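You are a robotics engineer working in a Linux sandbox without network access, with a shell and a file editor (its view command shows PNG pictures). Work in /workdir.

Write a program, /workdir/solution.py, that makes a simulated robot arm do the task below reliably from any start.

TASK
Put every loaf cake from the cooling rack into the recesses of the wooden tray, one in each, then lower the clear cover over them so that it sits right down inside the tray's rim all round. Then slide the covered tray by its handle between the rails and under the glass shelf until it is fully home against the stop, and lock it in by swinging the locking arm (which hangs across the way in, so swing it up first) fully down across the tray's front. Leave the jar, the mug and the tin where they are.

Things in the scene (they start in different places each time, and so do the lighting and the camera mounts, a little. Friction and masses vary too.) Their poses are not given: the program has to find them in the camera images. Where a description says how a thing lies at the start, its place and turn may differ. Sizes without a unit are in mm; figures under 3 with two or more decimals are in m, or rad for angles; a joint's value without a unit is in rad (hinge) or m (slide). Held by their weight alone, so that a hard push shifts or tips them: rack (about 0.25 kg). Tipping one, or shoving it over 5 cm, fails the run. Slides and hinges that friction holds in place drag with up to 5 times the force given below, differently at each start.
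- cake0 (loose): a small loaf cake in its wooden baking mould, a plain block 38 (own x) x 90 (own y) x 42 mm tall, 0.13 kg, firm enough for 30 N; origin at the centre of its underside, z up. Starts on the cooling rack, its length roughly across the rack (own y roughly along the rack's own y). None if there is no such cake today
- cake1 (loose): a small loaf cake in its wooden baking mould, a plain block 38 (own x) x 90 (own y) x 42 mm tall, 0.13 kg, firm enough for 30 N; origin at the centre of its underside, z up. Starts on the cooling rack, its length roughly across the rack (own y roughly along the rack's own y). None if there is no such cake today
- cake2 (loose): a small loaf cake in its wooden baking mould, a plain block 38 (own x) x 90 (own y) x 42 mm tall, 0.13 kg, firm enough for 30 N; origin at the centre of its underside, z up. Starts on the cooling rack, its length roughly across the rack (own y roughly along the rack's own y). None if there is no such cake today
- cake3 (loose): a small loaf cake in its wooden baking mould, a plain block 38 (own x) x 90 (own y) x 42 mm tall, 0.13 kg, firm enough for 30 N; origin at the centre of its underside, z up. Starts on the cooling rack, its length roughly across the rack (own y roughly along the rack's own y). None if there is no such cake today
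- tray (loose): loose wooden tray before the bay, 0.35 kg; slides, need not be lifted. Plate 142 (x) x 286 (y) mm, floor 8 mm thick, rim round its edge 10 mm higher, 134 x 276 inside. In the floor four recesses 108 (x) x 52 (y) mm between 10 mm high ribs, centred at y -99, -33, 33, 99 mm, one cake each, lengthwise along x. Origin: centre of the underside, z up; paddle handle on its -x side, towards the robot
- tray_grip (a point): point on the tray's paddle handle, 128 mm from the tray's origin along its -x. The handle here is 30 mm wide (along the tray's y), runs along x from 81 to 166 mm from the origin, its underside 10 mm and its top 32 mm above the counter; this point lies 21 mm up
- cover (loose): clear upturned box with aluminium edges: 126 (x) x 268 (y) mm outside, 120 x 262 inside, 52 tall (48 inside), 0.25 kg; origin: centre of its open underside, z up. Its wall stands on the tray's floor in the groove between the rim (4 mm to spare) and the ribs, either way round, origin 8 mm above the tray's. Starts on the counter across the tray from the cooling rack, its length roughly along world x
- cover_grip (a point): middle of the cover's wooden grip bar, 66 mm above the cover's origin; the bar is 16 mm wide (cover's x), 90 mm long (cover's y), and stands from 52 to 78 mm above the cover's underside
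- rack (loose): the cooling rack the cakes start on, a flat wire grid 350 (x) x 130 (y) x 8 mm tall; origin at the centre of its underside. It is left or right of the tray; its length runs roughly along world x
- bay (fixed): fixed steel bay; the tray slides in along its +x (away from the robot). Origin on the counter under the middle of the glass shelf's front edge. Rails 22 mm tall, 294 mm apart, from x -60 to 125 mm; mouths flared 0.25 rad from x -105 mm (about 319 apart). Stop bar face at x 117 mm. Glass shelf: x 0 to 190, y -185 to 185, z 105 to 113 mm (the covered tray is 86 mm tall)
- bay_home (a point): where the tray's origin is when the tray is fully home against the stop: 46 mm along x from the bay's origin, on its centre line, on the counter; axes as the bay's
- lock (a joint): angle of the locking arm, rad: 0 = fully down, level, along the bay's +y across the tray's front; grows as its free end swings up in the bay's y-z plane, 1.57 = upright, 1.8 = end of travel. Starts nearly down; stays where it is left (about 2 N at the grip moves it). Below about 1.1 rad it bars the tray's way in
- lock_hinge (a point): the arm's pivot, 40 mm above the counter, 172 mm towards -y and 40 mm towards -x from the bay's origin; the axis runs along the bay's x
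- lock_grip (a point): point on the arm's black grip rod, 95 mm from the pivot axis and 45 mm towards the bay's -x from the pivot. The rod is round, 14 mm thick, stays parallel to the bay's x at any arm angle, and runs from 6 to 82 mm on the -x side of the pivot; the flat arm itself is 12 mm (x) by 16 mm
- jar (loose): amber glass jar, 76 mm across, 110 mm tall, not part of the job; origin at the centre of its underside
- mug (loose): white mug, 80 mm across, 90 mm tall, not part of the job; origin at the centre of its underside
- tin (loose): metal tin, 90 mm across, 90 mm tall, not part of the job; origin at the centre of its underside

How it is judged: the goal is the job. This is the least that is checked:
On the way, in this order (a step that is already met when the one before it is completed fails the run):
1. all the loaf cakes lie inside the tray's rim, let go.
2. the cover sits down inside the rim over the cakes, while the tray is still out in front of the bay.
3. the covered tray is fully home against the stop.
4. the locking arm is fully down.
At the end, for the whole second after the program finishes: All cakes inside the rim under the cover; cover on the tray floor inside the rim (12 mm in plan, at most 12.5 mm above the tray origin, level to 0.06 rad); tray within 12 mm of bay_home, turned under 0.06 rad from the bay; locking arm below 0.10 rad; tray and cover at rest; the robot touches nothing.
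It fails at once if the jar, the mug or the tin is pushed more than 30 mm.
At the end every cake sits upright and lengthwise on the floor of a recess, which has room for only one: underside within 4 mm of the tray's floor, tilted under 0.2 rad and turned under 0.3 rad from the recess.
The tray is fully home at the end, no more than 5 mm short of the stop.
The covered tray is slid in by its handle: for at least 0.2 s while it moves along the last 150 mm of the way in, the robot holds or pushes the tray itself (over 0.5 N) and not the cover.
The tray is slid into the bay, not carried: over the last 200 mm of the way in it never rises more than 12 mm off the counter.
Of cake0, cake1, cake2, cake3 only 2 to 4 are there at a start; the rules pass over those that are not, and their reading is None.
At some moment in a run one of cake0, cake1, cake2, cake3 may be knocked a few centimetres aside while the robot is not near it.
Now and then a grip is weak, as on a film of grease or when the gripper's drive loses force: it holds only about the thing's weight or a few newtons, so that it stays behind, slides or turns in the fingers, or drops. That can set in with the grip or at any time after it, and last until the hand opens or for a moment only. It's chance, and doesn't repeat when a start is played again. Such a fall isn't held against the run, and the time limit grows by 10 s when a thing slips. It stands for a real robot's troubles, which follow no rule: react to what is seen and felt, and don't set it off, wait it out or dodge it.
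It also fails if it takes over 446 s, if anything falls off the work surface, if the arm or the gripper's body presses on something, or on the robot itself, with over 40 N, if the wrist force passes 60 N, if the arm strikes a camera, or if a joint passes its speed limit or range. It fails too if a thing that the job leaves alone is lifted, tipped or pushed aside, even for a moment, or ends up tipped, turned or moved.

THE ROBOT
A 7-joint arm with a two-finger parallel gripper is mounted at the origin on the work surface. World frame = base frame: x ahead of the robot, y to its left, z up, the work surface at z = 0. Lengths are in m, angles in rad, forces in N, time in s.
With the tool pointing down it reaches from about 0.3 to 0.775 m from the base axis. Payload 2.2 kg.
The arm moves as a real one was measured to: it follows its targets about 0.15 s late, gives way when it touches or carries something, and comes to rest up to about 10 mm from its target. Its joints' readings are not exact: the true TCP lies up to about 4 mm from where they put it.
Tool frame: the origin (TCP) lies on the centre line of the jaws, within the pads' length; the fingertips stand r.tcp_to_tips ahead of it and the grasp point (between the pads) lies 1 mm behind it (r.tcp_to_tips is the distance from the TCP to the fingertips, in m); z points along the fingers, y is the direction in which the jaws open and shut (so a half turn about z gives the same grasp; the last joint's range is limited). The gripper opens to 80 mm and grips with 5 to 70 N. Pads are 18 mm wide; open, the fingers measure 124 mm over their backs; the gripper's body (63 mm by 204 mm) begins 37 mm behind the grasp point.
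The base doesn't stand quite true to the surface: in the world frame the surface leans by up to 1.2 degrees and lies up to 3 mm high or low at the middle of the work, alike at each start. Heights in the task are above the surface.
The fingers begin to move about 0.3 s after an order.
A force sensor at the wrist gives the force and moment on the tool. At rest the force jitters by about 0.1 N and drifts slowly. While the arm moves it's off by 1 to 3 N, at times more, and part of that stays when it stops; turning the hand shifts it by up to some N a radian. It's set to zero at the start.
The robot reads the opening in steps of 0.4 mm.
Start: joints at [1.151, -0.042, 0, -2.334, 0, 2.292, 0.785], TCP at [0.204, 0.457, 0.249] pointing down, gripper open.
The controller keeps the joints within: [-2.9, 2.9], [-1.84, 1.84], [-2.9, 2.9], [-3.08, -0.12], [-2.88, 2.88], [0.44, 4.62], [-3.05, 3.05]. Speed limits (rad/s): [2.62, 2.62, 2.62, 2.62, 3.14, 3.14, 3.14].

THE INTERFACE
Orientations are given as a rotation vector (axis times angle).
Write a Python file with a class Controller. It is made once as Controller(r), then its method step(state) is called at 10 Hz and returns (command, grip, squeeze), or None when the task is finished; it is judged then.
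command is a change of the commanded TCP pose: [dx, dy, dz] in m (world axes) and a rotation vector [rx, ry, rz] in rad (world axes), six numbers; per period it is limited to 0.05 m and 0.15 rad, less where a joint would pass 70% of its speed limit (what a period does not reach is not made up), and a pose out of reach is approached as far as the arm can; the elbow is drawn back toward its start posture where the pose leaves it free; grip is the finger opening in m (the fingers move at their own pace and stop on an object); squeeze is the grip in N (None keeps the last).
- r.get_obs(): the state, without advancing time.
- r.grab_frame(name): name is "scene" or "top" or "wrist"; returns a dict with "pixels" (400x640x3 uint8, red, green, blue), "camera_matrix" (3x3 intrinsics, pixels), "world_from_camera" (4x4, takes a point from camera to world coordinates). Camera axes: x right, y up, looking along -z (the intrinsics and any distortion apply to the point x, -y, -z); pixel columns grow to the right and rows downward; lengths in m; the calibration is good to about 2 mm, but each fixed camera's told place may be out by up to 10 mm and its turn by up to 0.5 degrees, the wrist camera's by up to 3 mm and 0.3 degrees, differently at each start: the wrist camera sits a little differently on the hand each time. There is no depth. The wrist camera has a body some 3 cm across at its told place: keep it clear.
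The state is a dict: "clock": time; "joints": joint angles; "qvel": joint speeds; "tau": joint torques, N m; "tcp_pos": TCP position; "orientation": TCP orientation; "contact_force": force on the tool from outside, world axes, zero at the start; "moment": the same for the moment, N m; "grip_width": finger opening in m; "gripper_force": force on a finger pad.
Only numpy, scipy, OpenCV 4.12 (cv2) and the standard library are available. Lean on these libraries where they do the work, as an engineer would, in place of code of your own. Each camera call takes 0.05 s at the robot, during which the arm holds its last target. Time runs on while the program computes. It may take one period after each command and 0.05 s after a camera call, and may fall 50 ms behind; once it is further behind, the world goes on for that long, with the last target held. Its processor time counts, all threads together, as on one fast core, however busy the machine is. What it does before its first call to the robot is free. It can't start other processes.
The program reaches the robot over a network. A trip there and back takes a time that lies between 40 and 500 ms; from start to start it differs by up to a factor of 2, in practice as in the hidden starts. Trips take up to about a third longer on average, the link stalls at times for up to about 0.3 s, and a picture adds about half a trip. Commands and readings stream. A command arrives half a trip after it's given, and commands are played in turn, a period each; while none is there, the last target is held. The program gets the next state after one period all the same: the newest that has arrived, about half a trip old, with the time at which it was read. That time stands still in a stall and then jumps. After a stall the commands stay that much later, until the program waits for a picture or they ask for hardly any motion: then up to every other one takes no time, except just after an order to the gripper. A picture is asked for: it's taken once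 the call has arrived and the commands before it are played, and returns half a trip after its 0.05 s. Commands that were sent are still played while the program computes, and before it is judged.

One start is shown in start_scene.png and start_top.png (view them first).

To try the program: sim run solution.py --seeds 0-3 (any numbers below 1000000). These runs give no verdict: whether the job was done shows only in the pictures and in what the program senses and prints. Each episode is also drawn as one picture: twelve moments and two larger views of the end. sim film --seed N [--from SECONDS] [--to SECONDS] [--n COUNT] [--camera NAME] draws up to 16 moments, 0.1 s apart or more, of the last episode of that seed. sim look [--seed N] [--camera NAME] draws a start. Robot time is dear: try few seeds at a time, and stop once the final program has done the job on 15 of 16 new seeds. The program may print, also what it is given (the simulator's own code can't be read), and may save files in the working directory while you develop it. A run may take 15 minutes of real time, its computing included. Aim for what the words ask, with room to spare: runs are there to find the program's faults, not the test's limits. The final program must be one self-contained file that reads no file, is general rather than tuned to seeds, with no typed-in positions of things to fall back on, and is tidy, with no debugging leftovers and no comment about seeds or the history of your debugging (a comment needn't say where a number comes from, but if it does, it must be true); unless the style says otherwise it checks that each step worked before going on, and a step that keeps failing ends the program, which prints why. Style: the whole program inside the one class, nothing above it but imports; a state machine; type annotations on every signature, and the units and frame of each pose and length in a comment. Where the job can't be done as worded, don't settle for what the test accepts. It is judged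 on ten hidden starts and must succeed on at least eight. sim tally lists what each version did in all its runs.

View /workdir/start_scene.png

View /workdir/start_top.png

```bash
cd /workdir; ls -la; sim --help; sim run --help; sim look --help; sim film --help; nproc; python3 -V
```

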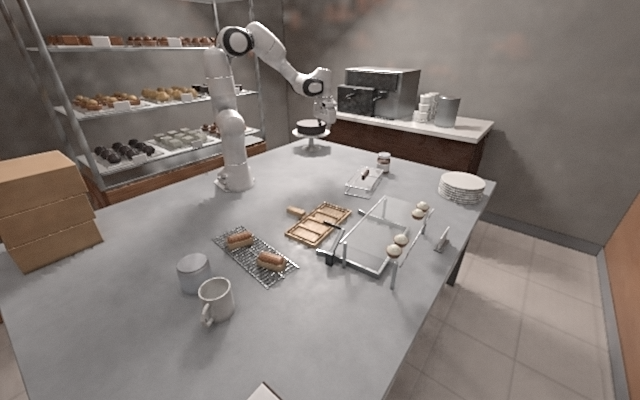

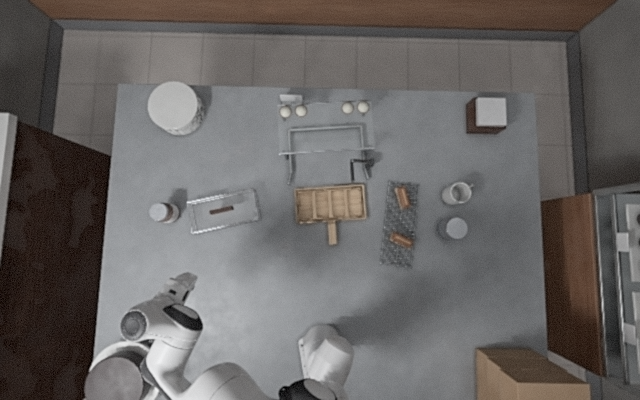

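```text
total 696
drwxr-xr-x  3 agent agent   4096 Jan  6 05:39 .
drwxr-xr-x 23 root  root    4096 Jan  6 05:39 ..
drwxr-xr-x  2 agent agent   4096 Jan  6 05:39 pics
-rw-r--r--  1 agent agent 334963 Jan  1  1970 start_scene.png
-rw-r--r--  1 agent agent 363800 Jan  1  1970 start_top.png
usage: sim [-h] {run,look,film,tally} ...

positional arguments:
  {run,look,film,tally}

options:
  -h, --help            show this help message and exit
usage: sim run [-h] [--seeds SEEDS] [--film] program

positional arguments:
  program

options:
  -h, --help     show this help message and exit
  --seeds SEEDS
  --film
usage: sim look [-h] [--seed SEED] [--camera CAMERA]

options:
  -h, --help       show this help message and exit
  --seed SEED
  --camera CAMERA
usage: sim film [-h] [--seed SEED] [--from START] [--to STOP] [--n N]
                [--camera CAMERA]

options:
  -h, --help       show this help message and exit
  --seed SEED
  --from START
  --to STOP
  --n N
  --camera CAMERA
4
Python 3.13.15
```

```bash
cd /workdir; for s in 1 2 3 4 5 6; do sim look --seed $s --camera top; done; sim look --seed 1 --camera wrist; ls pics; python3 -c "import cv2, scipy, numpy; print(cv2.__version__, scipy.__version__, numpy.__version__)"; pip list 2>/dev/null
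```

```text
picture: /workdir/pics/look_1.png
picture: /workdir/pics/look_2.png
picture: /workdir/pics/look_3.png
picture: /workdir/pics/look_4.png
picture: /workdir/pics/look_5.png
picture: /workdir/pics/look_6.png
picture: /workdir/pics/look_7.png
look_1.png
look_2.png
look_3.png
look_4.png
look_5.png
look_6.png
look_7.png
4.12.0 1.16.1 2.3.5
```

```bash
cd /workdir; python3 -c "
import cv2,numpy as np
I=[cv2.imread(f'pics/look_{i}.png') for i in range(1,7)]
print(I[0].shape)
cv2.imwrite('m.png',np.vstack([np.hstack(I[i:i+2]) for i in (0,2,4)]))"
```

View /workdir/m.png

View /workdir/pics/look_7.png

```text
(400, 640, 3)
```

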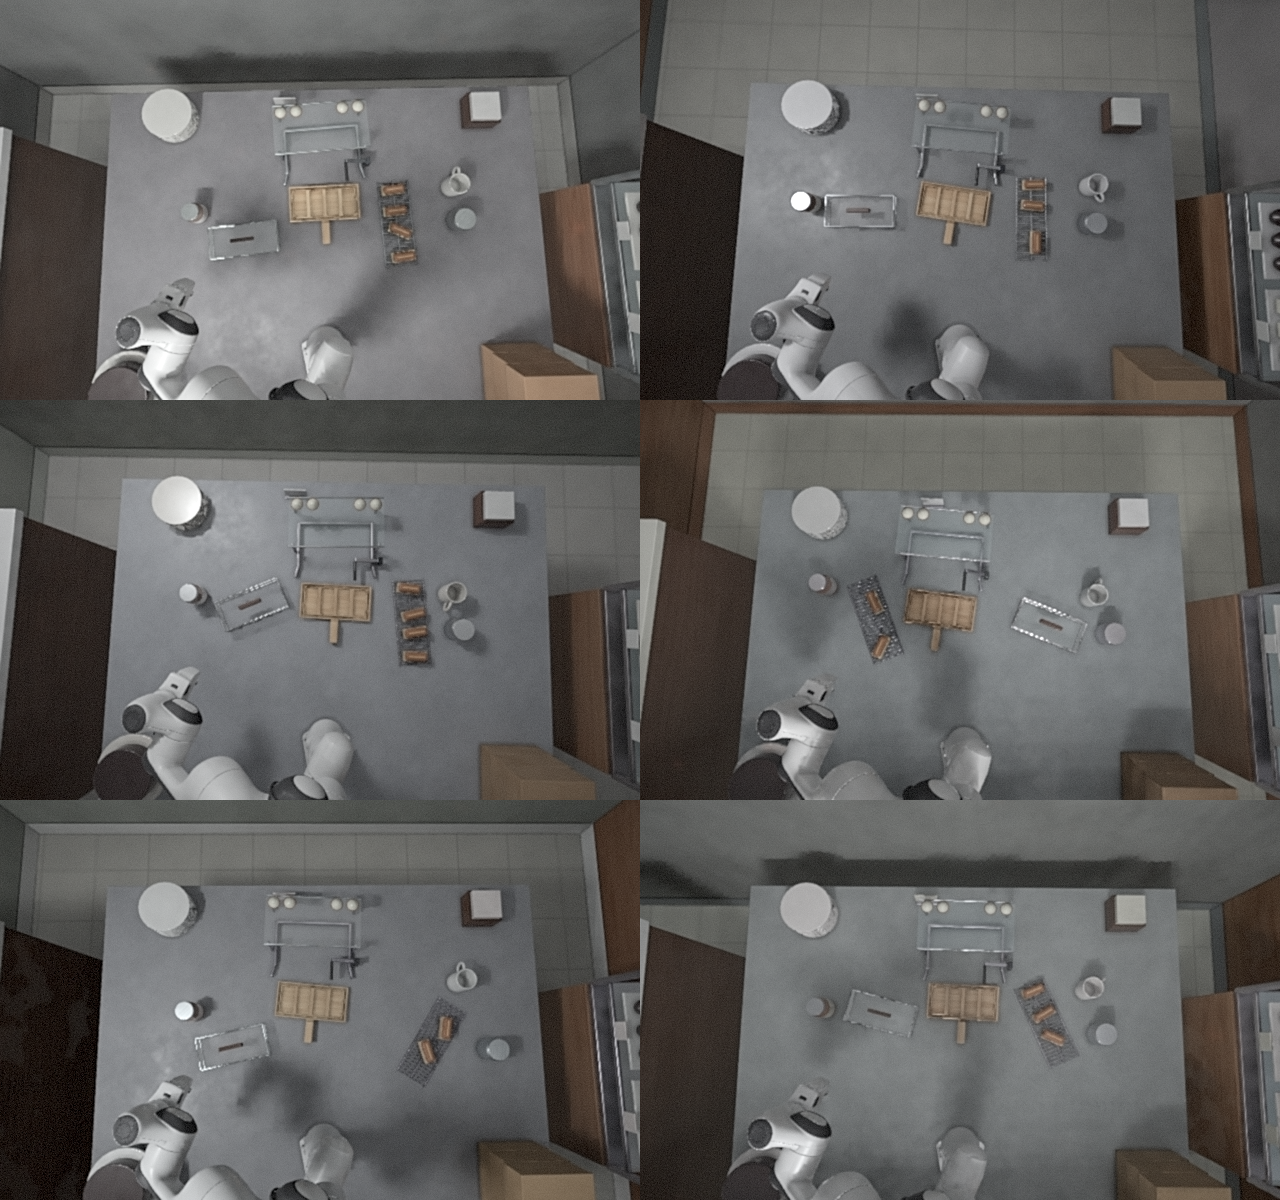

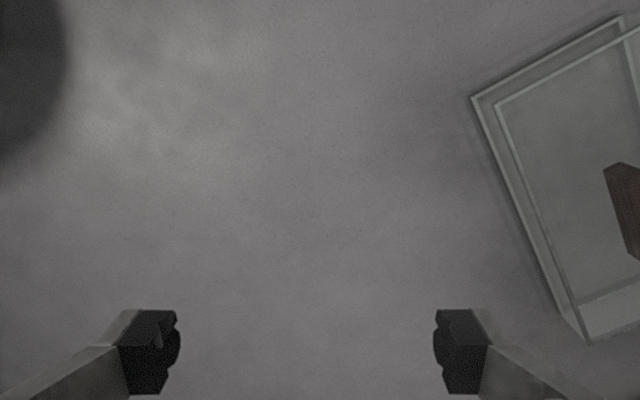

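```bash
cd /workdir; mkdir -p data; cat > probe.py <<'E'
import numpy as np, pickle
from scipy.spatial.transform import Rotation as R
class Controller:
    def __init__(s,r):
        s.r=r
        np.set_printoptions(precision=4,suppress=True)
        print([a for a in dir(r) if not a.startswith('_')], r.tcp_to_tips)
        o=r.get_obs(); print(o)
        for n in ('scene','top','wrist'):
            f=r.grab_frame(n)
            print(n,{k:v for k,v in f.items() if k!='pixels'}, r.get_obs()['clock'])
        T=np.eye(4);T[:3,:3]=R.from_rotvec(o['orientation']).as_matrix();T[:3,3]=o['tcp_pos']
        print(T);print(np.linalg.inv(T)@f['world_from_camera'])
    def step(s,st):
        return None
E
sim run probe.py --seeds 1
```

```text
seed 1: ran (2.76 s)
  peaks (forces smoothed over 0.04 s; joint_speed as a share of its limit): {'wrist_N': 0.04, 'joint_speed': 0.0}
  printed:
    ['Unreachable', 'get_obs', 'grab_frame', 'tcp_to_tips'] 0.008
    {'clock': 0.0, 'joints': array([ 1.1509, -0.0426,  0.0001, -2.3373,  0.    ,  2.2923,  0.7854]), 'qvel': array([-0.0027, -0.0002,  0.0036,  0.0025,  0.0019,  0.0026,  0.0016]), 'tau': array([ -0.0273, -27.4103,  -0.0649,  21.1453,   0.469 ,   2.4283,
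             0.0414]), 'tcp_pos': array([0.2033, 0.4555, 0.2483]), 'orientation': array([ 2.6344,  1.7091, -0.0032]), 'contact_force': array([0., 0., 0.]), 'moment': array([ 0.0024, -0.0054,  0.0016]), 'gripper_force': 0.0, 'grip_width': 0.080514}
    scene {'camera_matrix': array([[275.7666,   0.    , 322.8899],
           [  0.    , 275.7666, 200.1024],
           [  0.    ,   0.    ,   1.    ]]), 'world_from_camera': array([[ 0.7965, -0.2978,  0.5262,  1.1358],
           [ 0.6041,  0.3548, -0.7136, -0.7974],
           [ 0.0258,  0.8863,  0.4625,  0.5969],
           [ 0.    ,  0.    ,  0.    ,  1.    ]])} 0.3333
    top {'camera_matrix': array([[315.0246,   0.    , 322.6989],
           [  0.    , 315.0246, 203.2885],
           [  0.    ,   0.    ,   1.    ]]), 'world_from_camera': array([[-0.0199,  0.9932, -0.115 ,  0.4007],
           [-0.9995, -0.0225, -0.0217, -0.0138],
           [-0.0241,  0.1145,  0.9931,  1.2892],
           [ 0.    ,  0.    ,  0.    ,  1.    ]])} 0.8083
    wrist {'camera_matrix': array([[361.0875,   0.    , 324.2708],
           [  0.    , 361.0875, 195.6559],
           [  0.    ,   0.    ,   1.    ]]), 'world_from_camera': array([[ 0.9131,  0.3808,  0.1459,  0.2382],
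           [-0.4078,  0.853 ,  0.3256,  0.5244],
           [-0.0005, -0.3568,  0.9342,  0.333 ],
           [ 0.    ,  0.    ,  0.    ,  1.    ]])} 1.3167
    [[ 0.4076  0.9132 -0.001   0.2033]
     [ 0.9132 -0.4076 -0.0022  0.4555]
     [-0.0024  0.     -1.      0.2483]
     [ 0.      0.      0.      1.    ]]
    [[-0.0002  0.935   0.3546  0.0769]
     [ 1.      0.      0.0005  0.0038]
     [ 0.0005  0.3546 -0.935  -0.0849]
     [ 0.      0.      0.      1.    ]]
1 run
```

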